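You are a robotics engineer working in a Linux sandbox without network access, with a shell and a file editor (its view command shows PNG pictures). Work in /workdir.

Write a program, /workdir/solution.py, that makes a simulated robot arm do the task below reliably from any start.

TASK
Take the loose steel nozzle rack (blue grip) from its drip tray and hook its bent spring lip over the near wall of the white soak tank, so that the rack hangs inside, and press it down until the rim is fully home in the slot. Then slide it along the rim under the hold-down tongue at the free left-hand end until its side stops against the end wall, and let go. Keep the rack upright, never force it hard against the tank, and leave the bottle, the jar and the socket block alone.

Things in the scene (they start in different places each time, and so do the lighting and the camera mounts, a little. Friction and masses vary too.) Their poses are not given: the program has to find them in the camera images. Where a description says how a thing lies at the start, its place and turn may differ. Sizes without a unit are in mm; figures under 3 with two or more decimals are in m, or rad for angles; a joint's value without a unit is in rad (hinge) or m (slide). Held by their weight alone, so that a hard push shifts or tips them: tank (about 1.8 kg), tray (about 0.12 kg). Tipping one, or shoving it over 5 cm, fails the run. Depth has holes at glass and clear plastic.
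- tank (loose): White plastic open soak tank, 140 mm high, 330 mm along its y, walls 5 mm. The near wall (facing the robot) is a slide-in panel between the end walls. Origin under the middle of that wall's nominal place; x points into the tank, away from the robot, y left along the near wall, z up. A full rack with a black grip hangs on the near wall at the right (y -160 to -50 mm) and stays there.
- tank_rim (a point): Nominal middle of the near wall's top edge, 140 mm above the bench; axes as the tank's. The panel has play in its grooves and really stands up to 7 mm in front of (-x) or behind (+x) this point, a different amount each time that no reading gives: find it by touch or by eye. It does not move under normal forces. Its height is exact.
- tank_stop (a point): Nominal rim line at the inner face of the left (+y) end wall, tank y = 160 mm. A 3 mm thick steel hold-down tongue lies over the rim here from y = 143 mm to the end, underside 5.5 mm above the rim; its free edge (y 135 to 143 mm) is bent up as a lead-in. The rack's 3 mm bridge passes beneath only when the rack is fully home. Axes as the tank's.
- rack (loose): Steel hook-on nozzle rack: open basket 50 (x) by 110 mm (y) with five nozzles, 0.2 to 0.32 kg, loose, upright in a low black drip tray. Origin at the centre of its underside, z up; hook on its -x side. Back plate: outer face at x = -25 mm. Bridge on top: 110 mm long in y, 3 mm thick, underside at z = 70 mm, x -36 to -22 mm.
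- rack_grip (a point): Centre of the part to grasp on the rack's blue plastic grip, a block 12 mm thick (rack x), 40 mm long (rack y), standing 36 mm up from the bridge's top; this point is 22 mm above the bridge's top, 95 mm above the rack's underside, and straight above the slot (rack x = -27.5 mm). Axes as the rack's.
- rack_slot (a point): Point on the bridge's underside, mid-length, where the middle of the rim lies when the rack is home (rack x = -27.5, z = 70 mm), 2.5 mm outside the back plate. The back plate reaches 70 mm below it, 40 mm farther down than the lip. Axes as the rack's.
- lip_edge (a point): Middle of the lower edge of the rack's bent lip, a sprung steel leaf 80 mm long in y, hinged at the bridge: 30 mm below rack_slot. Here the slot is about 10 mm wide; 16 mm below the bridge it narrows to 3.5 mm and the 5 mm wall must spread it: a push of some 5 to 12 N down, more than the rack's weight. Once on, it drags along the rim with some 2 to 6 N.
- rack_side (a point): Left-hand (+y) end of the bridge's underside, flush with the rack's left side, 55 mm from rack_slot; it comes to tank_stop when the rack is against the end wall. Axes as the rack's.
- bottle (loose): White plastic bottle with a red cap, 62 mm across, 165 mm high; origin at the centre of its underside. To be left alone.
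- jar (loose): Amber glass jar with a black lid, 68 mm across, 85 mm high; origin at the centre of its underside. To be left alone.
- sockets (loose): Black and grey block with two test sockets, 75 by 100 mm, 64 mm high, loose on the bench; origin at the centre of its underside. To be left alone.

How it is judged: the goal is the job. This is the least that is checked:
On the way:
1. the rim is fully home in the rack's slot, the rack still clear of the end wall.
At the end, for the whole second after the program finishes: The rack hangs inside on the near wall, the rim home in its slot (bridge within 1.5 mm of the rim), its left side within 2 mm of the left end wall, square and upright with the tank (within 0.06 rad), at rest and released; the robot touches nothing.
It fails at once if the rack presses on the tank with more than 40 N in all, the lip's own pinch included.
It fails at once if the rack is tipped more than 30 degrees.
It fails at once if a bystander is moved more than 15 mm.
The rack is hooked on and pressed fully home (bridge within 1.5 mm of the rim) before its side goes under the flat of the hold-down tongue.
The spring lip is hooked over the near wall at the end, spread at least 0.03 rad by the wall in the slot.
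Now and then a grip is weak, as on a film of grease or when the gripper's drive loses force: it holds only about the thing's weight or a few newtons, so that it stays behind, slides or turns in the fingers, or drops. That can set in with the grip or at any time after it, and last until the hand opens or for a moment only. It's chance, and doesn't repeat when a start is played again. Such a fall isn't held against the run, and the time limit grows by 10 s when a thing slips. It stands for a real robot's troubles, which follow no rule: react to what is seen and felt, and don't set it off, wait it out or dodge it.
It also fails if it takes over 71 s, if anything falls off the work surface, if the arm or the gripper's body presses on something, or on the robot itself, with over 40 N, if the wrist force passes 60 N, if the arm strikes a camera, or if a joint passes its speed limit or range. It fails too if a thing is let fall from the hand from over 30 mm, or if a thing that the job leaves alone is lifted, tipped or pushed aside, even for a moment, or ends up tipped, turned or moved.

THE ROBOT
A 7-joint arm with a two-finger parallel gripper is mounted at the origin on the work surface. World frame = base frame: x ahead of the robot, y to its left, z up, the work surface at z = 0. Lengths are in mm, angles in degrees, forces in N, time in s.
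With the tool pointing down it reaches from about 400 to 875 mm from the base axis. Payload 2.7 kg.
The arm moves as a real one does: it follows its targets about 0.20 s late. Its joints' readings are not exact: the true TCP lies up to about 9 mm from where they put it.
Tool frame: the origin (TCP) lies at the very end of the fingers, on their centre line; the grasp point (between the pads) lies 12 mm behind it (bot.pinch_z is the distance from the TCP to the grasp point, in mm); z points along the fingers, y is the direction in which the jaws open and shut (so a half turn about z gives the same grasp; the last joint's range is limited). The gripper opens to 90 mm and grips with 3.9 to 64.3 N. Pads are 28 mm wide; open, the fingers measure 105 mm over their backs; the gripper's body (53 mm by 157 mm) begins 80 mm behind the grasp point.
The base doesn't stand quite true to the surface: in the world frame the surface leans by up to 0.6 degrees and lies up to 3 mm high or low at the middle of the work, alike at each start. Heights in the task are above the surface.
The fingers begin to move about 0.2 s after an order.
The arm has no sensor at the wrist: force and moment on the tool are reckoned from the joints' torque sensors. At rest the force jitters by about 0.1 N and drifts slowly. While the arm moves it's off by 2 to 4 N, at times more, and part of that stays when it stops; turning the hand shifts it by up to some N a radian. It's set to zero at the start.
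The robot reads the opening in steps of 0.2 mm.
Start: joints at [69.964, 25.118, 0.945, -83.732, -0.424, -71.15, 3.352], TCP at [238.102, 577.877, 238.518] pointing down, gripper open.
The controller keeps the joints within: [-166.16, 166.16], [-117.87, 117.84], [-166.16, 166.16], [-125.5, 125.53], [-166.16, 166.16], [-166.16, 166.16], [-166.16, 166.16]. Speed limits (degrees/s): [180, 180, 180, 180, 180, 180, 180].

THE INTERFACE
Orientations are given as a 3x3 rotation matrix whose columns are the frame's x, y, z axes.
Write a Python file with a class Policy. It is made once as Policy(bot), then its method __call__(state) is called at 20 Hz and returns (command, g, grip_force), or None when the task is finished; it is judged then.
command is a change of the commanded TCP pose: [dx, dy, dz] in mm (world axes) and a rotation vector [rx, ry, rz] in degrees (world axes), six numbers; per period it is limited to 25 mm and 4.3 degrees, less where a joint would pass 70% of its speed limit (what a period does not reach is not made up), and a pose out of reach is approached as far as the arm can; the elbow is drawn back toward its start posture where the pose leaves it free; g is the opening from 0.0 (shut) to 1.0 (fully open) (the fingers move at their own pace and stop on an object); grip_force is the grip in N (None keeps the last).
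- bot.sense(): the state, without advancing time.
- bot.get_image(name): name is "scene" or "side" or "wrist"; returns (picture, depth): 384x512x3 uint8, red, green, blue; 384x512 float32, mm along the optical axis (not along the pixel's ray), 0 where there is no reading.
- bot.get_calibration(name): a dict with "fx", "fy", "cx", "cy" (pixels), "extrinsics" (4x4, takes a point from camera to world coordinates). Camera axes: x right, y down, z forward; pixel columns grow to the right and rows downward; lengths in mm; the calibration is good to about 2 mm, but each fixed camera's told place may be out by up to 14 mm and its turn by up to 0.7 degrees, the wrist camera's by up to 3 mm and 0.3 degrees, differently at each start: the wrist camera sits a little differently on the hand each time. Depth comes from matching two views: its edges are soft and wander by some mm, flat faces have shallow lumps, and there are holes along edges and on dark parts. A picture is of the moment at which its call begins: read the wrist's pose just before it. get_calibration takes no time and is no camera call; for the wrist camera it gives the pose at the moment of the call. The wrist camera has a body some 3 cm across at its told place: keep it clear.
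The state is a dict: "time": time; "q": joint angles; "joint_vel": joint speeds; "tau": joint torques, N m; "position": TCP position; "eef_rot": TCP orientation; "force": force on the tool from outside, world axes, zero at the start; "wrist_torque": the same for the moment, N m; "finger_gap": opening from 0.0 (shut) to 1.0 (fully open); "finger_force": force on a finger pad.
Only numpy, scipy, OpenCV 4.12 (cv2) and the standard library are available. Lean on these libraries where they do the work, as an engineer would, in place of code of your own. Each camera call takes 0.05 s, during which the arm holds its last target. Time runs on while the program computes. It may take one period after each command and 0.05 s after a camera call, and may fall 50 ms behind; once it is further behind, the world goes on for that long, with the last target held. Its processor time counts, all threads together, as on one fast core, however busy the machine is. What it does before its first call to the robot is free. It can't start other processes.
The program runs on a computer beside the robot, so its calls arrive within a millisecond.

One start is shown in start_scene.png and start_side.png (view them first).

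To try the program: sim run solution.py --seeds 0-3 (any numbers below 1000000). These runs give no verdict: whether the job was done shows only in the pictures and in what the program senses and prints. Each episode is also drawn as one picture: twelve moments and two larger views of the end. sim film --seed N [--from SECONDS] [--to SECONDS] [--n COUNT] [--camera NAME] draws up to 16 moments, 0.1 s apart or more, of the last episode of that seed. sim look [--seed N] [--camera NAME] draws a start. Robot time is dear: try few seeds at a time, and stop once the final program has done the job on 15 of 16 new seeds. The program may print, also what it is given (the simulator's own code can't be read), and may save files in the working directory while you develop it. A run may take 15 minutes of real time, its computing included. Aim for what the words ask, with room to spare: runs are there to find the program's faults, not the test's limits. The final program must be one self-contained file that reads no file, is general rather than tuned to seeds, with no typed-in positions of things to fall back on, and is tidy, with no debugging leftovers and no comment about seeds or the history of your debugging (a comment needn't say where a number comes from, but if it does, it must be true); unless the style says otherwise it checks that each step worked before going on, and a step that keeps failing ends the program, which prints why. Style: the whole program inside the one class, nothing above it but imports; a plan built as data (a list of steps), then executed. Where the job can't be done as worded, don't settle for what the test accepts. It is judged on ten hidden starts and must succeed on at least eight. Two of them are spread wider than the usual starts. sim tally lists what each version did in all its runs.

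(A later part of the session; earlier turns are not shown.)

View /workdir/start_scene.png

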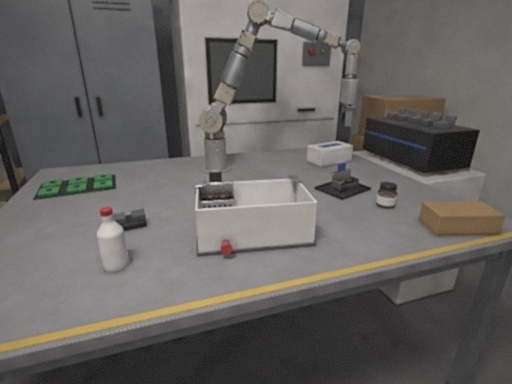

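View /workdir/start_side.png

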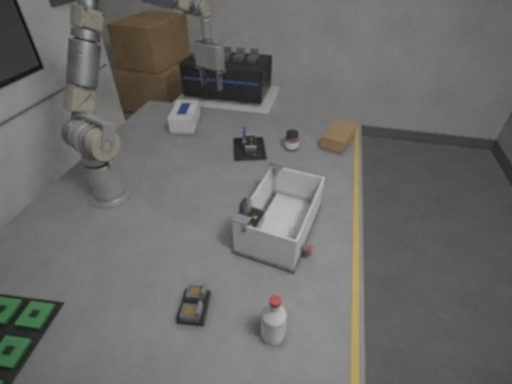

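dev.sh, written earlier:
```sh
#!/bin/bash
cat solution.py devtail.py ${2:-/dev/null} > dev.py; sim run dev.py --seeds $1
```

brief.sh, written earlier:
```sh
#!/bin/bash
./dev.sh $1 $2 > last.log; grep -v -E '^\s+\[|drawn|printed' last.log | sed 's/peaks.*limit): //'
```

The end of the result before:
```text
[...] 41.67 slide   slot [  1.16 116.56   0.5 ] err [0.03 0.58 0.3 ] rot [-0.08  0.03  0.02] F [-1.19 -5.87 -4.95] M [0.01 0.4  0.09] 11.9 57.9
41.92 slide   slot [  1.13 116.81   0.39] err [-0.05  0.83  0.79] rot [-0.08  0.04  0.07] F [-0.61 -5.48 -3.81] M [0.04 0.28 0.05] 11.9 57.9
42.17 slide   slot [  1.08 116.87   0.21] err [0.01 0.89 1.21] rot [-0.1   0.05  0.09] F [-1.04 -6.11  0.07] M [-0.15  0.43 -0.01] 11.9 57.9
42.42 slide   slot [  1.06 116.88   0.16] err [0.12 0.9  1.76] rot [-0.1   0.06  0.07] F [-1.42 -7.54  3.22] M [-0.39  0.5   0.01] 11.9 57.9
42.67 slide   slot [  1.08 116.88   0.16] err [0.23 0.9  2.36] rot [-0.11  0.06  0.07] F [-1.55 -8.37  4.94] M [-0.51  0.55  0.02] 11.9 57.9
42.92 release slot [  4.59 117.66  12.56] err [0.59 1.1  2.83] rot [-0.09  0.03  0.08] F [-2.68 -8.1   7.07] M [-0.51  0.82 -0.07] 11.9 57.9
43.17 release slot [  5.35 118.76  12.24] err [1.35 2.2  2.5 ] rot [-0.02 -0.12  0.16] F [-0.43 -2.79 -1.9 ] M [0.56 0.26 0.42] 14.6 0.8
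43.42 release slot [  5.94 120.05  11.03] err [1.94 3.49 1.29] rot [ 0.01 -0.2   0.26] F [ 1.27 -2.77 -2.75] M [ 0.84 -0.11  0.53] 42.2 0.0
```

```bash
cd /workdir && cat -n solution.py | sed -n 1,400p
```

```bash
cd /workdir && cat -n solution.py | sed -n 400,800p; cat dev.sh brief.sh devtail.py rp.py st.py
```

```text
     1	from collections import Counter, deque
     2	from types import SimpleNamespace
     3	
     4	import cv2
     5	import numpy as np
     6	from scipy import ndimage
     7	from scipy.optimize import least_squares
     8	from scipy.spatial.transform import Rotation
     9	
    10	
    11	class Policy:
    12	    """Hang the nozzle rack on the tank's near wall and slide it to the left stop.
    13	
    14	    Units are mm, degrees, N and s; poses are 4x4 matrices. The rack's frame lies at
    15	    rack_slot and the tank's on the middle of the real rim, so the rack is home when its
    16	    x and z in the tank's frame are zero. Both are measured with the wrist camera, so most
    17	    of that camera's and the arm's errors cancel between them.
    18	    """
    19	
    20	    class Failure(Exception):
    21	        """A step found that it had not worked."""
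    22	
    23	    DT = 0.05
    24	    LAST_RETRY = 57     # there is no time to grip the rack again after this
    25	
    26	    # The rack as boxes (x0, x1, y0, y1, z0, z1).
    27	    RACK = np.array([[-6.0, 6.0, -19.5, 19.5, 3, 39],        # grip
    28	                     [-8.5, 5.5, -54.5, 54.5, 0, 3],         # bridge
    29	                     [2.5, 5.5, -54.5, 54.5, -70, 0],        # back plate
    30	                     [2.5, 52.5, -54.5, 54.5, -70, -43],     # basket floor
    31	                     [2.5, 52.5, 52.0, 54.5, -70, -25],      # left end plate
    32	                     [2.5, 52.5, -54.5, -52.0, -70, -25],    # right end plate
    33	                     [49.5, 52.5, -54.5, 54.5, -70, -40]])   # front rail
    34	    TANK_SIZE = (185, 325)  # between the middles of its walls
    35	    END_WALL_Y = 162.5      # the middle of the left end wall
    36	    RIM_HEIGHT = 140
    37	    GRIP_TOP, GRIP_POINT, LIP_DEPTH, RACK_DEPTH = 39, 24, 30, 70
    38	    GRIP_THICKNESS = 12
    39	    HOOK_Y = 52         # on the free stretch between the other rack and the tongue
    40	    TONGUE_Y = 88       # the rack's side goes under the flat of the tongue
    41	    STOP_Y = 105        # the rack's side is against the end wall
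    42	
    43	    # The rack's way down on to the rim: x and z in the tank's frame, and the speed to there.
    44	    # It is slow where the basket's underside and the lip's edge pass the rim.
    45	    DESCENT = [(4.5, 88, None), (4.5, 75, 28), (4.5, 66, 10), (2.2, 40, 28), (2.0, 34, 10),
    46	               (1.5, 26, 10), (0.3, 22, 10)]
    47	
    48	    SKIM = 0.45         # the bridge's height above the rim while sliding
    49	    # Giving way to the wall: first its push (mm, N), then its twist (degrees, N m).
    50	    GIVE = np.array([0.22, 0.5])    # at once, per unit of load; as much again each second
    51	    CREEP = np.array([1.0, 0.6])    # the most that a lasting load adds
    52	    DRIFT = np.array([0.7, 0.1])    # loads as small as this may be drift
    53	
    54	    JAW_RANGE, JAW_CLEAR, JAW_NARROW = 90, 46, 34
    55	    GRIP_FORCE = 58
    56	    TRAVEL_HEIGHT = 225     # of the empty hand's fingertips
    57	    CARRY_HEIGHT = 200      # of the carried rack's underside
    58	    START_SAG = 0.9         # the arm starts this far below its target
    59	    WRIST_LEVER = 0.26      # m, from the hook to the point that moments are given about
    60	    MAX_TWIST = 152         # of the hand against the arm's direction
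    61	
    62	    def __init__(self, bot):
    63	        self.bot = bot
    64	        self.state = bot.sense()
    65	        self.target = self.pose([0, 0, self.START_SAG]) @ self.hand()
    66	        self.opening = self.JAW_RANGE
    67	        self.wrenches = deque([np.zeros((2, 3))], maxlen=2)
    68	        self.grips = deque([0.0], maxlen=5)
    69	        self.side = 1           # +1: the wrist camera is left of the rack; -1: right of it
    70	        self.sites = []         # places where the rack's grip may be, likeliest first
    71	        self.tank = None
    72	        self.tank_floor = None  # its z in the tank's frame
    73	        self.rack = None        # the rack's pose when last seen out of the hand
    74	        self.hold = None        # the rack's pose in the hand
    75	        self.jaw_centre = 0.0   # tool y at which the wrist camera sees a held grip
    76	        self.unloaded = np.zeros((2, 3))    # force and moment with the rack clear of the tank
    77	        self.given = self.creep = np.zeros(2)   # how far the hand has given way
    78	        self.drag = 6.0         # what the lip's friction takes, until it is measured
    79	
    80	        # A step is followed by the one whose name it returns, or else by the next in the list.
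    81	        self.plan = [
    82	            # name       action         after a failure, failures allowed
    83	            ("scan",     self.scan,     "scan",     2),
    84	            ("survey",   self.survey,   "scan",     2),
    85	            ("sight",    self.sight,    "scan",     2),
    86	            ("grasp",    self.grasp,    "recover",  4),
    87	            ("lift",     self.lift,     "recover",  4),
    88	            ("carry",    self.carry,    "recover",  3),
    89	            ("hook",     self.hook,     "back off", 3),
    90	            ("press",    self.press,    "recover",  4),
    91	            ("slide",    self.slide,    "recover",  4),
    92	            ("release",  self.release,  "release",  2),
    93	            ("inspect",  self.inspect,  "sight",    3),
    94	            ("back off", self.back_off, "recover",  3),
    95	            ("recover",  self.recover,  "recover",  3),
    96	            ("let go",   self.let_go,   "let go",   2),
    97	        ]
    98	        self.commands = self.execute()
    99	
   100	    def __call__(self, state):
   101	        self.state = state
   102	        self.wrenches.append([state["force"], state["wrist_torque"]])
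   103	        self.grips.append(state["finger_force"])
   104	        command = next(self.commands, None)
   105	        if command is None:
   106	            return None
   107	        return command, self.opening / self.JAW_RANGE, self.GRIP_FORCE
   108	
   109	    def execute(self):
   110	        names = [name for name, *_ in self.plan]
   111	        failures = Counter()
   112	        current = names[0]
   113	        while current != "done":
   114	            index = names.index(current)
   115	            name, action, fallback, allowed = self.plan[index]
   116	            try:
   117	                current = (yield from action()) or names[index + 1]
   118	            except self.Failure as reason:
   119	                failures[name] += 1
   120	                print(f"{self.state['time']:.1f} s: {name} failed: {reason}")
   121	                if failures[name] > allowed:
   122	                    print(f"Giving up: {name} keeps failing.")
   123	                    return
   124	                current = fallback
   125	
   126	    def require(self, condition, reason):
   127	        if not condition:
   128	            raise self.Failure(reason)
   129	
   130	    # ------------------------------------------------------------------ steps
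   131	
   132	    def scan(self):
   133	        """Find the tank and the rack's grip roughly with the fixed cameras."""
   134	        yield from self.wait(0.05)
   135	        views = [self.look(camera) for camera in ("scene", "side")]
   136	        if self.tank is None:
   137	            self.tank = self.rough_tank(views)
   138	        blobs = [blob for view in views for blob in self.grip_candidates(view)]
   139	        for _, place in sorted(blobs, key=lambda blob: -blob[0]):
   140	            if all(np.linalg.norm((place - known)[:2]) > 50 for known in self.sites):
   141	                self.sites.append(place)
   142	        if self.rack is not None and self.tank_floor is not None:   # the tank is surveyed
   143	            return "sight"
   144	        self.side = -1 if self.sites and self.sites[0][1] < 0 else 1
   145	        return None
   146	
   147	    def survey(self):
   148	        """Measure the rim and the left end wall from above."""
   149	        yield from self.go_over_tank()
   150	        view = self.look()
   151	        try:
   152	            self.tank = self.find_tank(view)
   153	        except self.Failure:
   154	            self.tank = self.tank_floor = None
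   155	            raise
   156	        x, y, z = self.into(self.tank, view.points).T
   157	        self.tank_floor = np.median(z[(abs(x - 95) < 35) & (abs(y - 40) < 70)])
   158	
   159	    def sight(self):
   160	        """Look at the likely places in turn until the upright rack is found."""
   161	        while self.sites:
   162	            site = self.sites.pop(0)
   163	            goal = self.pose([*site[:2], self.TRAVEL_HEIGHT], [0, 0, self.yaw(self.tank)])
   164	            goal = goal @ self.facing() @ self.pose([15, 0, 0])
   165	            excess = self.twist(goal) - np.clip(self.twist(goal), -self.MAX_TWIST, self.MAX_TWIST)
   166	            yield from self.travel(self.displaced(goal, 0, [0, 0, excess]))
   167	            rack = self.find_rack(self.look(), site)
   168	            if rack is None:
   169	                continue
   170	            self.rack = rack
   171	            if abs(self.twist(rack @ self.facing())) > self.MAX_TWIST:
   172	                self.side, self.jaw_centre = -self.side, 0.0
   173	                self.sites.insert(0, rack[:3, 3])
   174	                return "survey"
   175	            return None
   176	        raise self.Failure("no upright rack found: it is hidden or has fallen over")
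   177	
   178	    def grasp(self):
   179	        """Take a closer look, then close the jaws across the grip."""
   180	        def approach(height):
   181	            return (self.rack @ self.pose([0, 0, self.GRIP_POINT + height]) @ self.facing()
   182	                    @ self.pose([0, -self.jaw_centre, self.bot.pinch_z]))
   183	
   184	        self.opening = self.JAW_CLEAR
   185	        above = approach(45)
   186	        if self.inside_tank(self.rack):
   187	            above[2, 3] = max(above[2, 3], self.RIM_HEIGHT + 25)
   188	        yield from self.move(above, speed=150, settle=0.35)
   189	        rack = self.find_rack(self.look(), self.rack[:3, 3])
   190	        self.require(rack is not None, "lost sight of the rack")
   191	        self.rack = rack
   192	        self.opening = self.JAW_NARROW
   193	        yield from self.move(approach(36), speed=60, settle=0, limit=12)
   194	        yield from self.move(approach(0), speed=36, settle=0.3, limit=12)
   195	        self.unloaded = self.wrench()
   196	        self.opening = 0
   197	        yield from self.wait(0.7)
   198	        self.check_jaws()
   199	        self.hold = np.linalg.inv(self.facing()) @ self.pose(
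   200	            [0, 0, self.bot.pinch_z - self.GRIP_POINT])
   201	        self.update_hold(self.look())
   202	        self.jaw_centre = self.hold[1, 3]
   203	        self.check_grip()
   204	        return "press" if self.hooked(rack) else None
   205	
   206	    def lift(self):
   207	        """Raise the rack a little, see that it came along, and go on up to carrying height."""
   208	        yield from self.move(self.pose([0, 0, 15]) @ self.target, speed=40, settle=0.3,
   209	                             check=self.check_grip)
   210	        self.require(not self.update_hold(self.look()), "the rack slips in the fingers")
   211	        yield from self.raise_rack()
   212	
   213	    def carry(self):
   214	        """Bring the rack over the free stretch of the rim, its basket just inside the wall."""
   215	        x, z, _ = self.DESCENT[0]
   216	        high = self.CARRY_HEIGHT + self.RACK_DEPTH - self.RIM_HEIGHT
   217	        yield from self.move(self.placed([x, self.HOOK_Y, high]), speed=230, settle=0,
   218	                             check=self.check_carrying)
   219	        yield from self.move(self.placed([x, self.HOOK_Y, z]), speed=60, settle=0.35,
   220	                             check=self.check_carrying)
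   221	        self.observe()
   222	        slip = self.facing() @ self.hold
   223	        self.require(slip[2, 3] > self.bot.pinch_z - self.GRIP_POINT - 12 and abs(slip[1, 3]) < 12
   224	                     and slip[2, 2] > np.cos(np.radians(10)), "the rack has slipped too far")
   225	
   226	    def hook(self):
   227	        """Lower the back plate inside the wall, then the lip's mouth over the rim."""
   228	        x, z, _ = self.DESCENT[0]
   229	        goal = self.placed([x, self.HOOK_Y, z])
   230	        if np.linalg.norm((goal - self.target)[:3, 3]) > 2.5:
   231	            yield from self.move(goal, speed=20, settle=0.2, limit=10, check=self.check_jaws)
   232	        before = self.force()
   233	        for x, z, speed in self.DESCENT[1:]:
   234	            self.unloaded = self.wrench()
   235	            goal = self.placed([x, self.HOOK_Y, z])
   236	            while np.linalg.norm((goal - self.target)[:3, 3]) > 0.01:
   237	                yield self.step_to(goal, speed * self.DT, max_turn=0.5)
   238	                self.check_jaws()
   239	                self.require(np.linalg.norm(self.force() - before) < 9, "the rack met the rim")
   240	
   241	    def press(self):
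   242	        """Push the wall through the lip's throat until the bridge rests on the rim."""
   243	        self.given = self.creep = np.zeros(2)
   244	        yield from self.seat(timeout=10)
   245	        self.require(not self.observe(), "the rack slips in the fingers")
   246	        gap = self.slot()[2]
   247	        self.require(abs(gap) < 1.5, f"the bridge is {gap:.1f} mm off the rim")
   248	
   249	    def slide(self):
   250	        """Slide left until the end wall is felt, and seat the rack there.
   251	
   252	        The bridge only skims the rim: bearing down adds enough friction to drag the tank.
   253	        """
   254	        home = self.slot()[2]
   255	        calm = 0
   256	        for _ in self.period(2):
   257	            calm = calm + 1 if self.load()[2] < 3.5 else 0
   258	            if calm > 6:
   259	                break
   260	            yield self.comply(0, self.skim(home))
   261	        for _ in range(2):
   262	            yield from self.run_to_stop(home)
   263	            place = self.hold[0, 3]
   264	            self.observe()
   265	            if abs(self.hold[0, 3] - place) < 1 and self.slot()[1] > self.STOP_Y - 1.5:
   266	                break
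   267	        else:
   268	            raise self.Failure("the rack does not slide with the hand")
   269	        yield from self.seat(timeout=4)
   270	
   271	    def release(self):
   272	        """Open the jaws, remembering where the rack was left."""
   273	        if self.hold is not None:
   274	            self.rack, self.hold = self.hand() @ self.hold, None
   275	        self.opening = self.JAW_CLEAR
   276	        yield from self.wait(0.6)
   277	        self.require(self.gap() > self.JAW_NARROW, "the jaws did not open")
   278	
   279	    def inspect(self):
   280	        """Check from above that the released rack is home and at the stop."""
   281	        yield from self.go_over_tank()
   282	        view = self.look()
   283	        self.sites = [self.rack[:3, 3]]
   284	        rack = self.find_rack(view, self.sites[0])
   285	        self.require(rack is not None, "the rack is not in sight")
   286	        self.tank = self.refine_tank(view, self.tank, rack)
   287	        local = self.into(self.tank, view.points)
   288	        x, y, z = (local - self.into(self.tank, rack[:3, 3])).T
   289	        grip = self.top_face(local[(abs(x) < 10) & (abs(y) < 27) & (abs(z - self.GRIP_TOP) < 6)])
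   290	        bridge = self.top_face(local[(abs(x) < 10) & (abs(y + 40) < 12) & (abs(z - 3) < 6)])
   291	        self.require(len(grip) and len(bridge), "the rack's grip or bridge is hidden")
   292	        across, along, top = np.percentile(grip, [3, 97], axis=0).mean(axis=0)
   293	        gap, short = max(top - self.GRIP_TOP, bridge[:, 2].mean() - 3), self.STOP_Y - along
   294	        margin = 0.5 if self.state["time"] < self.LAST_RETRY else 0
   295	        self.require(abs(across) < 2.5 and gap < 1.5 - margin and short < 2 - 1.4 * margin,
   296	                     f"the rack is {gap:.1f} mm above home and {short:.1f} mm from the stop")
   297	        print(f"The rack hangs {gap:.1f} mm above the rim and {short:.1f} mm from the end wall.")
   298	        return "done"
   299	
   300	    def back_off(self):
   301	        """Lift the rack clear of the rim for another try."""
   302	        yield from self.halt()
   303	        self.check_grip()
   304	        self.require(not self.update_hold(self.look()), "the rack slips in the fingers")
   305	        yield from self.raise_rack()
   306	        return "carry"
   307	
   308	    def recover(self):
   309	        """Leave the held rack on the rim or on the nearest safe floor, to grip it afresh."""
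   310	        yield from self.halt()
   311	        if self.hold is None or not self.holding():
   312	            return "let go"
   313	        self.update_hold(self.look())
   314	        if not self.hooked(self.hand() @ self.hold):
   315	            yield from self.set_down()
   316	        yield from self.release()
   317	        return "grasp"
   318	
   319	    def let_go(self):
   320	        """Open the hand and start a search for the rack from where it was lost."""
   321	        yield from self.release()
   322	        yield from self.rise()
   323	        self.sites = [self.rack[:3, 3]]
   324	        return "scan"
   325	
   326	    # ------------------------------------------------------------------ contact
   327	
   328	    def comply(self, along, up):
   329	        """One period's move along the rim and upward, in mm/s.
   330	
   331	        The hand gives way to the wall's push and twist, so that the slot does not bind.
   332	        """
   333	        self.check_grip()
   334	        load = self.load()
   335	        self.require(np.linalg.norm(load[:3]) < 24, "the rack is pushing too hard")
   336	        wall = load[[0, 3]]
   337	        steady = wall - np.clip(wall, -self.DRIFT, self.DRIFT)
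   338	        self.creep = np.clip(self.creep + self.GIVE * steady * self.DT, -self.CREEP, self.CREEP)
   339	        given = self.GIVE * wall + self.creep
   340	        (sideways, turn), self.given = given - self.given, given
   341	        axes = self.tank[:3, :3]
   342	        return self.step_to(self.displaced(
   343	            self.target, axes @ [sideways, along * self.DT, up * self.DT], axes @ [0, 0, turn]))
   344	
   345	    def seat(self, timeout):
   346	        """Press down until, at the rim's height, the force rises well above the lip's friction."""
   347	        frictions = []
   348	        for _ in self.period(timeout, "the rack does not go home"):
   349	            gap, push = self.slot()[2], self.load()[2]
   350	            self.require(gap > -4, "the hand went down without meeting the rim")
   351	            if 3 < gap < 12:
   352	                frictions.append(push)
   353	            friction = np.median(frictions) if len(frictions) > 5 else 3
   354	            if (gap < 1 and push > friction + 4) or (gap < 2.5 and push > 14):
   355	                return
   356	            yield self.comply(0, np.clip(0.7 * (push - 19), -9 if gap > 4.5 else -2.4, 3))
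   357	
   358	    def skim(self, home):
   359	        """The upward speed that keeps the bridge just above home, its height on the rim."""
   360	        wanted = home + self.SKIM
   361	        # Joint friction keeps a push, or a rise, locked in until the target backs well off.
   362	        relief = 1.2 * np.clip(self.load()[2] - 3.5, 0, 5.5)
   363	        dip = 1.5 * np.clip(self.slot()[2] - wanted, 0, 1.5)
   364	        return np.clip((wanted + relief - dip - self.slot(self.target)[2]) / self.DT, -60, 14)
   365	
   366	    def run_to_stop(self, home):
   367	        """Move left until the drag rises at the end wall, or its place is just passed."""
   368	        drags, speed = [], 0.0
   369	        for ticks in self.period(12, "the rack does not reach the end wall"):
   370	            _, y, z = self.slot()
   371	            short, drag = self.STOP_Y - y, -self.load()[1]
   372	            if short < -1.3 or (short < 1 and drag > self.drag + 2.5):
   373	                return
   374	            if short > 3 and ticks > 16:
   375	                drags.append(drag)
   376	                self.drag = np.median(drags[-20:])
   377	            riding_high = z - home > 1.1 and self.TONGUE_Y - 16 < y < self.TONGUE_Y
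   378	            speed = min(0 if riding_high else np.clip(1.2 * short, 5, 16), speed + 1.5)
   379	            yield self.comply(speed, self.skim(home))
   380	
   381	    def period(self, duration, failure=None):
   382	        """Count control periods for a time; fail with a given reason if it runs out."""
   383	        yield from range(round(duration / self.DT))
   384	        self.require(failure is None, failure)
   385	
   386	    def set_down(self):
   387	        """Stand the held rack where it was picked up or, if nearer, on the tank's floor."""
   388	        rack = self.hand() @ self.hold
   389	        floor = self.tank @ self.pose([60, self.HOOK_Y, self.tank_floor + self.RACK_DEPTH])
   390	        place = min(self.rack, floor, key=lambda spot: np.linalg.norm((spot - rack)[:2, 3]))
   391	        above = place @ np.linalg.inv(self.hold)
   392	        above[2, 3] = self.target[2, 3]
   393	        if np.linalg.norm((above - self.target)[:2, 3]) > 8:
   394	            above[2, 3] += 8
   395	            yield from self.move(above, speed=150, settle=0.2, check=self.check_jaws)
   396	            self.update_hold(self.look())
   397	        while (height := (self.target @ self.hold - place)[2, 3]) > 12:
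   398	            drop = height - 30 if height > 50 else height - 8
   399	            yield from self.move(self.pose([0, 0, -drop]) @ self.target, speed=120, settle=0.25,
   400	                                 check=self.check_jaws)
```

```text
   400	                                 check=self.check_jaws)
   401	            self.update_hold(self.look())
   402	        before = self.force()
   403	        while self.force()[2] - before[2] < 5 and (self.hand() @ self.hold - place)[2, 3] > -1:
   404	            yield self.step_to(self.pose([0, 0, -8 * self.DT]) @ self.target)
   405	
   406	    def raise_rack(self):
   407	        rise = self.CARRY_HEIGHT + self.RACK_DEPTH - (self.target @ self.hold)[2, 3]
   408	        yield from self.move(self.pose([0, 0, rise]) @ self.target, speed=170, settle=0,
   409	                             check=self.check_grip)
   410	
   411	    def holding(self):
   412	        return abs(self.gap() - self.GRIP_THICKNESS) < 5
   413	
   414	    def check_jaws(self):
   415	        self.require(self.holding(), f"the jaws are {self.gap():.1f} mm apart, not on the grip")
   416	
   417	    def check_grip(self, share=0.85):
   418	        self.check_jaws()
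   419	        self.require(max(self.grips) > share * self.GRIP_FORCE, "the grip has gone weak")
   420	
   421	    def check_carrying(self):
   422	        """In the air, a grip that keeps the rack square is better used than given up."""
   423	        self.check_grip(share=0.25)
   424	
   425	    def gap(self):
   426	        return self.state["finger_gap"] * self.JAW_RANGE
   427	
   428	    def wrench(self):
   429	        return np.mean(self.wrenches, axis=0)
   430	
   431	    def force(self):
   432	        return self.wrench()[0]
   433	
   434	    def load(self):
   435	        """The tank's force on the rack along the tank's x, y and z, and its moment about z.
   436	
   437	        The level forces are taken mostly from the moments, which drift less as the arm moves.
   438	        """
   439	        force, moment = (self.wrench() - self.unloaded) @ self.tank[:3, :3]
   440	        level = (force[:2] + 2 * np.array([-moment[1], moment[0]]) / self.WRIST_LEVER) / 3
   441	        return np.r_[level, force[2], moment[2]]
   442	
   443	    # ------------------------------------------------------------------ motion
   444	
   445	    def step_to(self, goal, max_shift=24.0, max_turn=4.2):
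   446	        """One period's command from the present target toward a pose."""
   447	        shift = goal[:3, 3] - self.target[:3, 3]
   448	        turn = self.turn(self.target, goal)
   449	        shift *= min(1.0, max_shift / (np.linalg.norm(shift) + 1e-9))
   450	        turn *= min(1.0, max_turn / (np.linalg.norm(turn) + 1e-9))
   451	        self.target = self.displaced(self.target, shift, turn)
   452	        return np.r_[shift, turn]
   453	
   454	    def move(self, goal, speed, settle, limit=28, check=None):
   455	        """Move smoothly to a pose at a mean speed; fail if the force changes by over limit.
   456	
   457	        The path is straight in radius, azimuth and height, so it keeps away from the base.
   458	        """
   459	        start = self.target.copy()
   460	        first, last = (np.array([np.hypot(*end[:2, 3]), self.azimuth(end), end[2, 3]])
   461	                       for end in (start, goal))
   462	        turn = self.turn(start, goal)
   463	        swing = last[1] - first[1] - self.twist(goal) + self.twist(start)
   464	        if abs(turn[2] - swing) > 180:      # the short way round would pass the wrist's limit
   465	            turn -= 360 * turn / np.linalg.norm(turn)
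   466	        length = np.linalg.norm((last - first) * [1, np.radians(max(first[0], last[0])), 1])
   467	        count = int(np.ceil(max(length / speed, np.linalg.norm(turn) / 54, 0.3) / self.DT))
   468	        before = self.force()
   469	        for i in range(1, count + round(settle / self.DT) + 1):
   470	            u = min(i / count, 1.0)
   471	            u = u * u * (3 - 2 * u)
   472	            radius, azimuth, height = first + u * (last - first)
   473	            place = [radius * np.cos(np.radians(azimuth)), radius * np.sin(np.radians(azimuth)),
   474	                     height]
   475	            yield self.step_to(self.displaced(start, place - start[:3, 3], u * turn))
   476	            if check:
   477	                check()
   478	            self.require(np.linalg.norm(self.force() - before) < limit, "met an obstacle")
   479	        if settle > 0.3 and np.linalg.norm((self.hand() - goal)[:3, 3]) > 10:
   480	            yield from self.wait(0.5)
   481	            self.target = self.hand()       # the controller left part of the move out
   482	
   483	    def travel(self, goal):
   484	        """Move the empty hand at a safe height."""
   485	        yield from self.rise()
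   486	        self.opening = self.JAW_RANGE
   487	        yield from self.move(goal, speed=270, settle=0.5)
   488	
   489	    def go_over_tank(self):
   490	        """Bring the wrist camera over the rim, with the left end wall in view."""
   491	        goal = self.tank @ self.pose([-23 * self.side, 72 - 45 * self.side, 0]) @ self.facing()
   492	        goal[2, 3] = self.TRAVEL_HEIGHT
   493	        yield from self.travel(goal)
   494	
   495	    def rise(self):
   496	        rise = self.TRAVEL_HEIGHT - self.target[2, 3]
   497	        if rise > 5:
   498	            yield from self.move(self.pose([0, 0, rise]) @ self.target, speed=130, settle=0)
   499	
   500	    def halt(self):
   501	        """Take the target back to where the hand is, so that it stops pushing."""
   502	        goal = self.target.copy()
   503	        goal[:3, 3] = self.hand()[:3, 3]
   504	        for _ in range(8):
   505	            yield self.step_to(goal)
   506	
   507	    def wait(self, duration):
   508	        for _ in range(round(duration / self.DT)):
   509	            yield np.zeros(6)
   510	
   511	    # ------------------------------------------------------------------ vision
   512	
   513	    def look(self, camera="wrist"):
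   514	        """A picture as world points, with their heights above the bench and their blueness."""
   515	        self.state = self.bot.sense()
   516	        cal = self.bot.get_calibration(camera)
   517	        picture, depth = self.bot.get_image(camera)
   518	        valid = depth > 0
   519	        rows, columns = np.nonzero(valid)
   520	        z = depth[valid]
   521	        points = np.c_[(columns - cal["cx"]) / cal["fx"] * z, (rows - cal["cy"]) / cal["fy"] * z, z]
   522	        extrinsics = np.asarray(cal["extrinsics"])
   523	        points = points @ extrinsics[:3, :3].T + extrinsics[:3, 3]
   524	        colours = picture[valid].astype(np.float32)
   525	
   526	        sample, tints = points[::23], colours[::23]
   527	        bench = (np.linalg.norm(sample[:, :2], axis=1) < 950) & (abs(sample[:, 2]) < 35)
   528	        if self.tank is not None:       # the tank's floor is level too, but higher
   529	            x, y, _ = self.into(self.tank, sample).T
   530	            floor = bench & (abs(x - 90) < 115) & (abs(y) < 185)
   531	            bench = floor if floor.sum() > 0.8 * bench.sum() else bench & ~floor
   532	        self.require(bench.sum() > 100, f"the {camera} camera does not see the bench")
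   533	        sample, tints = sample[bench], tints[bench]
   534	        design = np.c_[sample[:, :2], np.ones(len(sample))]
   535	        keep = np.ones(len(sample), bool)
   536	        for gate in (12, 6, 3, 2, 1.5, 1.5):
   537	            plane = np.linalg.lstsq(design[keep], sample[keep, 2], rcond=None)[0]
   538	            keep = abs(design @ plane - sample[:, 2]) < gate
   539	        grey = np.median(tints[keep], axis=0) + 1
   540	        colours *= grey.mean() / grey
   541	        excess = colours[:, 2] - np.maximum(colours[:, 0], colours[:, 1])
   542	        return SimpleNamespace(
   543	            points=points, valid=valid, hand=self.hand(),
   544	            heights=points[:, 2] - points[:, :2] @ plane[:2] - plane[2],
   545	            blue=excess > np.maximum(8, 0.13 * colours[:, 2]),
   546	            tilt=np.degrees([plane[1], -plane[0], 0]))
   547	
   548	    @staticmethod
   549	    def blue_blobs(view, min_size):
   550	        """Yield the indices of the points in each blue patch that stands above the bench."""
   551	        mask = np.zeros(view.valid.shape, bool)
   552	        mask[view.valid] = view.blue & (view.heights > 60) & (view.heights < 220)
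   553	        labels = ndimage.label(mask, np.ones((3, 3)))[0][view.valid]
   554	        for label in np.flatnonzero(np.bincount(labels) >= min_size):
   555	            if label:
   556	                yield np.flatnonzero(labels == label)
   557	
   558	    def grip_candidates(self, view):
   559	        """Yield (score, place) for blue patches in reach; free-standing ones score highest."""
   560	        for blob in self.blue_blobs(view, min_size=5):
   561	            place = np.median(view.points[blob], axis=0)
   562	            if 330 < np.linalg.norm(place[:2]) < 880 and abs(np.arctan2(place[1], place[0])) < 2:
   563	                level = view.points[abs(view.heights - np.median(view.heights[blob])) < 10]
   564	                distance = np.linalg.norm(level[:, :2] - place[:2], axis=1)
   565	                yield len(blob) / (5 + np.sum((distance > 32) & (distance < 60))), place
   566	
   567	    def rough_tank(self, views):
   568	        """The tank's frame from the outline that its walls' tops make in the fixed views."""
   569	        cell, reach = 5, 1000
   570	        grid = np.zeros((2 * reach // cell,) * 2, np.float32)
   571	        for view in views:
   572	            tops = view.points[abs(view.heights - self.RIM_HEIGHT + 3) < 10, :2]
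   573	            tops = tops[abs(np.linalg.norm(tops, axis=1) - 650) < 345]
   574	            columns, rows = ((tops + reach) / cell).astype(int).T
   575	            grid[rows, columns] = 1
   576	        grid = cv2.GaussianBlur(cv2.dilate(grid, None), (0, 0), 1.5)
   577	        matches = []
   578	        for yaw in range(-60, 61, 3):
   579	            outline = np.zeros((81, 81), np.float32)
   580	            corners = cv2.boxPoints(((40, 40), tuple(np.divide(self.TANK_SIZE, cell)), yaw))
   581	            cv2.polylines(outline, [np.round(corners).astype(np.int32)], True, 1)
   582	            _, score, _, at = cv2.minMaxLoc(cv2.filter2D(grid, -1, outline / outline.sum()))
   583	            matches.append((score, at, yaw))
   584	        score, at, yaw = max(matches)
   585	        self.require(score > 0.5, "no tank in sight")
   586	        centre = (np.array(at) + 0.5) * cell - reach
   587	        return (self.pose([*centre, self.RIM_HEIGHT], [0, 0, yaw])
   588	                @ self.pose([-self.TANK_SIZE[0] / 2, 0, 0]))
   589	
   590	    def find_tank(self, view):
   591	        """The tank's frame from a wrist view, starting from an estimate some 3 cm out."""
   592	        tops = view.points[abs(view.heights - self.RIM_HEIGHT) < 2.5]
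   593	        local = self.into(self.tank, tops)
   594	        rim = tops[(abs(local[:, 0]) < 55) & (local[:, 1] > -20) & (local[:, 1] < 105)]
   595	        self.require(len(rim) > 60, "the rim is not in sight")
   596	        dx, dy, x, y = cv2.fitLine(rim[:, :2].astype(np.float32), cv2.DIST_HUBER, 0, .01, .01)[:, 0]
   597	        yaw = (np.degrees(np.arctan2(-dx, dy)) + 90) % 180 - 90
   598	        tank = self.standing([x, y, np.median(rim[:, 2])], yaw, view)
   599	        local = self.into(tank, tops)
   600	        end = local[(local[:, 0] > 50) & (local[:, 0] < 140) & (local[:, 1] > 0), 1]
   601	        self.require(len(end) > 40, "the left end wall is not in sight")
   602	        tank = tank @ self.pose([0, np.median(end) - self.END_WALL_Y, 0])
   603	        return self.refine_tank(view, tank)
   604	
   605	    def refine_tank(self, view, tank, rack=None, turn=True):
   606	        """Centre the tank's frame on the bare parts of its walls' tops."""
   607	        local = self.into(tank, view.points)
   608	        local = local[abs(local[:, 2]) < 6]
   609	        x, y, _ = local.T
   610	        bare = (abs(x) < 9) & (y > -43) & (y < 130)
   611	        if rack is not None:
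   612	            bare &= abs(y - self.into(tank, rack[:3, 3])[1]) > 59
   613	        rim = self.top_face(local[bare])
   614	        end = self.top_face(local[(x > 50) & (x < 150) & (abs(y - self.END_WALL_Y) < 15)])
   615	        self.require(len(rim) + len(end) > 15, "the tank is not where it was expected")
   616	        # Unknowns: the shifts in x and y and the turn in radians, each held lightly to zero.
   617	        design = np.vstack([np.c_[np.ones(len(rim)), np.zeros(len(rim)), -rim[:, 1]],
   618	                            np.c_[np.zeros(len(end)), np.ones(len(end)), end[:, 0]],
   619	                            np.diag([0.1, 1, 10 if turn else 1e5])])
   620	        offsets = np.r_[rim[:, 0], end[:, 1] - self.END_WALL_Y, 0, 0, 0]
   621	        dx, dy, angle = np.linalg.lstsq(design, offsets, rcond=None)[0]
   622	        dz = (rim if len(rim) else end)[:, 2].mean()
   623	        return tank @ self.pose([dx, dy, dz], [0, 0, np.degrees(angle)])
   624	
   625	    @staticmethod
   626	    def top_face(points):
   627	        """Those of the points that lie on their highest level face."""
   628	        if len(points) < 15:
   629	            return points[:0]
   630	        heights = points[:, 2]
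   631	        level = np.median(heights[heights > np.percentile(heights, 90) - 2])
   632	        return points[abs(heights - level) < 1.5]
   633	
   634	    def find_rack(self, view, near):
   635	        """The pose of the upright rack near a place, or None if it is not there."""
   636	        best, best_count = None, 600
   637	        for blob in self.blue_blobs(view, min_size=60):
   638	            points = view.points[blob]
   639	            level = np.percentile(points[:, 2], 85)
   640	            centre, short, long, yaw = self.rectangle(points[abs(points[:, 2] - level) < 4, :2])
   641	            if not (6 < short < 20 and 28 < long < 50) or np.linalg.norm(centre - near[:2]) > 150:
   642	                continue
   643	            for heading in (yaw, yaw + 180):
   644	                guess = self.standing([*centre, level - self.GRIP_TOP], heading, view)
   645	                rack, count = self.fit_rack(view, guess, free=(0, 1, 2, 5))
   646	                if count > best_count:
   647	                    best, best_count = rack, count
   648	        return best
   649	
   650	    def rack_points(self, view, rack):
   651	        """The points around the rack, less the nozzles, the fingers and the tank."""
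   652	        x, y, z = self.into(rack, view.points).T
   653	        near = (x > -16) & (x < 62) & (abs(y) < 66) & (z > -56) & (z < 52)
   654	        near &= ~((x > 12) & (x < 43) & (abs(y) < 50) & (z > -42) & (z < -15))
   655	        points, blue = view.points[near], view.blue[near] & (abs(x[near]) < 6.5)
   656	        x, _, z = self.into(view.hand, points).T
   657	        fingers = (abs(x) < 20) & (z < 4) & ~blue
   658	        x, y, z = self.into(self.tank, points).T
   659	        wall = (abs(x) < 4.5) & (abs(y) < 170) & (z < 1.5)
   660	        corner = (x > -30) & (x < 190) & (z < 16) & (abs(y - 150) < 20) & ((z > 4.5) | (y > 157))
   661	        return points[~(fingers | wall | corner)]
   662	
   663	    def update_hold(self, view):
   664	        """Measure the rack's pose in the hand anew; return whether it has slipped."""
   665	        before = view.hand @ self.hold
   666	        guesses = [before]
   667	        grip = self.into(before, view.points[view.blue])
   668	        grip = grip[(abs(grip[:, 0]) < 4) & (abs(grip[:, 1]) < 60) & (abs(grip[:, 2] - 20) < 45)]
   669	        if len(grip) > 60:
   670	            shift = np.array([0, self.side * (np.percentile(self.side * grip[:, 1], 96) - 19.5),
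   671	                              np.percentile(grip[:, 2], 70) - self.GRIP_TOP])
   672	            if np.linalg.norm(shift) > 3:
   673	                guesses.append(before @ self.pose(shift))
   674	        rack, count = max((self.fit_rack(view, guess, free=(0, 1, 2, 3)) for guess in guesses),
   675	                          key=lambda result: result[1])
   676	        self.require(count > 600, "the rack is not seen in the fingers")
   677	        self.hold = np.linalg.inv(view.hand) @ rack
   678	        return (np.linalg.norm((rack - before)[:3, 3]) > 2
   679	                or np.linalg.norm(self.turn(before, rack)) > 1.5)
   680	
   681	    def observe(self):
   682	        """Measure the held rack and the rim in one picture; return whether the rack slipped."""
   683	        view = self.look()
   684	        slipped = self.update_hold(view)
   685	        self.tank = self.refine_tank(view, self.tank, view.hand @ self.hold, turn=False)
   686	        return slipped
   687	
   688	    def fit_rack(self, view, guess, free):
   689	        """Fit the rack's boxes to a view; return its pose and how many points lie on it.
   690	
   691	        free lists what may change: 0 to 2 the shifts along the rack's axes, 3 to 5 the turns.
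   692	        """
   693	        def change(values):
   694	            full = np.zeros(6)
   695	            full[list(free)] = values
   696	            return self.pose(full[:3], full[3:])
   697	
   698	        def distances(values, cloud):
   699	            local = self.into(change(values), cloud)[:, None]
   700	            beyond = np.maximum(self.RACK[:, 0::2] - local, local - self.RACK[:, 1::2])
   701	            outside = np.linalg.norm(np.maximum(beyond, 0), axis=2)
   702	            return (outside + np.minimum(beyond.max(axis=2), 0)).min(axis=1)
   703	
   704	        points = self.rack_points(view, guess)
   705	        stride = len(points) // 1200 + 1
   706	        cloud = self.into(guess, points[::stride])
   707	        values = np.zeros(len(free))
   708	        for gate in (8, 3, 1.5):
   709	            close = cloud[abs(distances(values, cloud)) < gate]
   710	            values = least_squares(lambda v: np.r_[distances(v, close), 0.2 * v], values,
   711	                                   loss="soft_l1", f_scale=gate / 3, x_scale=gate / 2,
   712	                                   max_nfev=8, ftol=2e-3).x
   713	        return guess @ change(values), stride * np.sum(abs(distances(values, cloud)) < 1.5)
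   714	
   715	    # ------------------------------------------------------------------ geometry
   716	
   717	    def hand(self):
   718	        hand = self.pose(self.state["position"])
   719	        hand[:3, :3] = self.state["eef_rot"]
   720	        return hand
   721	
   722	    def facing(self):
   723	        """The hand's orientation in the rack's frame: pointing down, jaws across the grip."""
   724	        return self.pose(turn=[0, 0, 90 * self.side]) @ self.pose(turn=[180, 0, 0])
   725	
   726	    def placed(self, place):
   727	        """The hand's pose that puts the held rack square at a place in the tank's frame."""
   728	        return self.tank @ self.pose(place) @ np.linalg.inv(self.hold)
   729	
   730	    def slot(self, hand=None):
   731	        """Where the held rack is in the tank's frame, or would be with the hand at a pose."""
   732	        hand = self.hand() if hand is None else hand
   733	        return self.into(self.tank, (hand @ self.hold)[:3, 3])
   734	
   735	    def hooked(self, rack):
   736	        x, y, z = self.into(self.tank, rack[:3, 3])
   737	        return abs(x) < 6 and abs(y) < 120 and -6 < z < self.LIP_DEPTH - 5
   738	
   739	    def inside_tank(self, rack):
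   740	        x, y, _ = self.into(self.tank, rack[:3, 3])
   741	        return 0 < x < 190 and abs(y) < 160
   742	
   743	    def standing(self, place, yaw, view):
   744	        """A pose that stands square on the bench as the view shows it."""
   745	        return self.pose(place, view.tilt) @ self.pose(turn=[0, 0, yaw])
   746	
   747	    def twist(self, hand):
   748	        """About the last joint's angle for a hand that points down."""
   749	        return (self.azimuth(hand) - self.yaw(hand) + 180) % 360 - 180
   750	
   751	    def displaced(self, start, shift, turn):
   752	        result = self.pose(turn=turn) @ start
   753	        result[:3, 3] = start[:3, 3] + shift
   754	        return result
   755	
   756	    @staticmethod
   757	    def rectangle(points):
   758	        """Centre, short side, long side and the short side's heading (within 90 degrees)."""
   759	        centre, (a, b), angle = cv2.minAreaRect(points.astype(np.float32))
   760	        heading = angle if a < b else angle + 90
   761	        return np.array(centre), min(a, b), max(a, b), (heading + 90) % 180 - 90
   762	
   763	    @staticmethod
   764	    def pose(place=(0, 0, 0), turn=(0, 0, 0)):
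   765	        result = np.eye(4)
   766	        result[:3, :3] = Rotation.from_rotvec(turn, degrees=True).as_matrix()
   767	        result[:3, 3] = place
   768	        return result
   769	
   770	    @staticmethod
   771	    def into(frame, points):
   772	        return (points - frame[:3, 3]) @ frame[:3, :3]
   773	
   774	    @staticmethod
   775	    def turn(start, end):
   776	        return Rotation.from_matrix(end[:3, :3] @ start[:3, :3].T).as_rotvec(degrees=True)
   777	
   778	    @staticmethod
   779	    def yaw(frame):
   780	        return np.degrees(np.arctan2(frame[1, 0], frame[0, 0]))
   781	
   782	    @staticmethod
   783	    def azimuth(frame):
   784	        return np.degrees(np.arctan2(frame[1, 3], frame[0, 3]))
#!/bin/bash
cat solution.py devtail.py ${2:-/dev/null} > dev.py; sim run dev.py --seeds $1
#!/bin/bash
./dev.sh $1 $2 > last.log; grep -v -E '^\s+\[|drawn|printed' last.log | sed 's/peaks.*limit): //'


import pickle, time
np.set_printoptions(precision=2, suppress=True, linewidth=170)
_Base = Policy
class Policy(_Base):
    def __init__(s, bot):
        s.log=[]; s.shots=[]; s.cur=''; s.tag=None; s.ff=None
        class B:
            pinch_z=bot.pinch_z
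            sense=staticmethod(bot.sense); get_calibration=staticmethod(bot.get_calibration)
            @staticmethod
            def get_image(n):
                st=bot.sense();c=bot.get_calibration(n);r,d=bot.get_image(n);s.shots.append((s.cur,n,c,r,d,st));return r,d
        super().__init__(B)
        def wrap(n,a):
            def f():
                s.cur=n
                try: return (yield from a())
                finally:
                    o=f'  [{s.state["time"]:.1f}] {n}'
                    if n in('scan','survey') and s.tank is not None: o+=f' tank {s.sh(s.tank)} side {s.side} sites {np.round(s.sites).tolist()}'
                    if n=='sight' and s.rack is not None: o+=f' rack {s.sh(s.rack)}'
                    if s.hold is not None: o+=f' hold {s.sh(s.facing()@s.hold)} slot {s.slot()} load {s.load()} gap {s.gap():.1f} ff {s.state["finger_force"]:.0f}'
                    if n=='inspect' and s.last is not None: o+=f' rel {s.sh(np.linalg.inv(s.tank)@s.last)} tank {s.sh(s.tank)}'
                    print(o)
                    if n=='survey' and s.tag is None and s.tank is not None: s.tag='%d_%d'%tuple(s.tank[:2,3]); print('  tag',s.tag)
                    if n in ('hook','slide'): s.dump(False)
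            return f
        s.plan=[(n,wrap(n,a),*f) for n,a,*f in s.plan]
    def find_rack(s,*a):
        s.last=super().find_rack(*a);return s.last
    def dump(s,full=True):
        pickle.dump((s.log,s.shots if full else []),open(f'data/run_{s.tag}.pkl','wb'))
    def sh(s,T): return np.r_[T[:3,3],Rotation.from_matrix(T[:3,:3]).as_rotvec(degrees=True)]
    def __call__(s,st):
        o=super().__call__(st)
        s.log.append((s.cur,st,s.target.copy(),s.tank,s.hold,s.unloaded))
        if o is None: s.dump()
        elif 'HACK' in globals(): o=HACK(s,o)
        return o
from v import *
import time
from solution import Policy
class Bot:
    pinch_z=11.5
    def sense(s): return s.s[5]
    def get_calibration(s,n): return s.s[2]
    def get_image(s,n): return s.s[3],s.s[4]
def sh(T): return np.r_[T[:3,3],Rot.from_matrix(T[:3,:3]).as_rotvec(degrees=True)]
def mk(tag):
    L,S=load(tag);b=Bot();b.s=S[0];p=Policy(b);p.tank=L[-1][3];return L,S,b,p
if __name__=='__main__':
  for tag in sys.argv[1:]:
    L,S,b,p=mk(tag)
    for s in S:
        if s[1]!='wrist' or s[5]['finger_gap']>0.2: continue
        b.s=s;t=time.process_time();v=p.look();t1=time.process_time();p.side=1 if v.hand[1,0]>0 else -1
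        p.tank=[l for l in L if l[1]['time']<=s[5]['time']][-1][3]
        if s[0]=='grasp': p.hold=np.linalg.inv(p.facing())@p.pose([0,0,-12.5])
        r=p.update_hold(v);print(s[0],'%.1f'%s[5]['time'],r,sh(p.facing()@p.hold),'t %.3f %.3f'%(t1-t,time.process_time()-t1))
from v import *
import os,itertools
fs=sorted(glob.glob('data/run_*'),key=os.path.getmtime)[-int(sys.argv[1]):]
for f in fs:
    L,S=pickle.load(open(f,'rb'));o=[];weak=[]
    for cur,st,tg,tank,hold,un in L:
        if hold is None: continue
        H=np.eye(4);H[:3,:3]=st['eef_rot'];H[:3,3]=st['position'];R=tank[:3,:3]
        sl=((H@hold)[:3,3]-tank[:3,3])@R;F=(st['force']-un[0])@R;M=(st['wrist_torque']-un[1])@R
        o.append((cur,st['time'],*sl,F[2],-M[0]/.26,-M[1]/.26))
        if st['finger_force']<52 and cur not in('release',): weak.append((round(st['time'],1),int(st['finger_force'])))
    g=lambda n:np.array([r[1:] for r in o if r[0]==n])
    s=g('slide');p=g('press');h=g('hook')
    if len(s):
        t=s[(s[:,2]>80)&(s[:,2]<102)]
        if len(t): print(f[9:-4],'| hook x at lip %.1f..%.1f'%tuple(np.percentile(h[abs(h[:,3]-30)<3,1],[0,100])) if len(h) else '','| press Fz %.1f Fx %.1f'%(p[:,4].max(),abs(p[:,6]).max()),'| slide zmax %.1f, under tongue %.1f..%.1f Fz %.1f drag %.1f Fx %.1f'%(s[:,3].max(),t[:,3].min(),t[:,3].max(),s[:,4].max(),np.median(t[:,5]),abs(s[:,6]).max()),'weak',weak[:2],weak[-1:],len(weak))
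    else: print(f,'weak',weak[:2],weak[-1:],len(weak))
```

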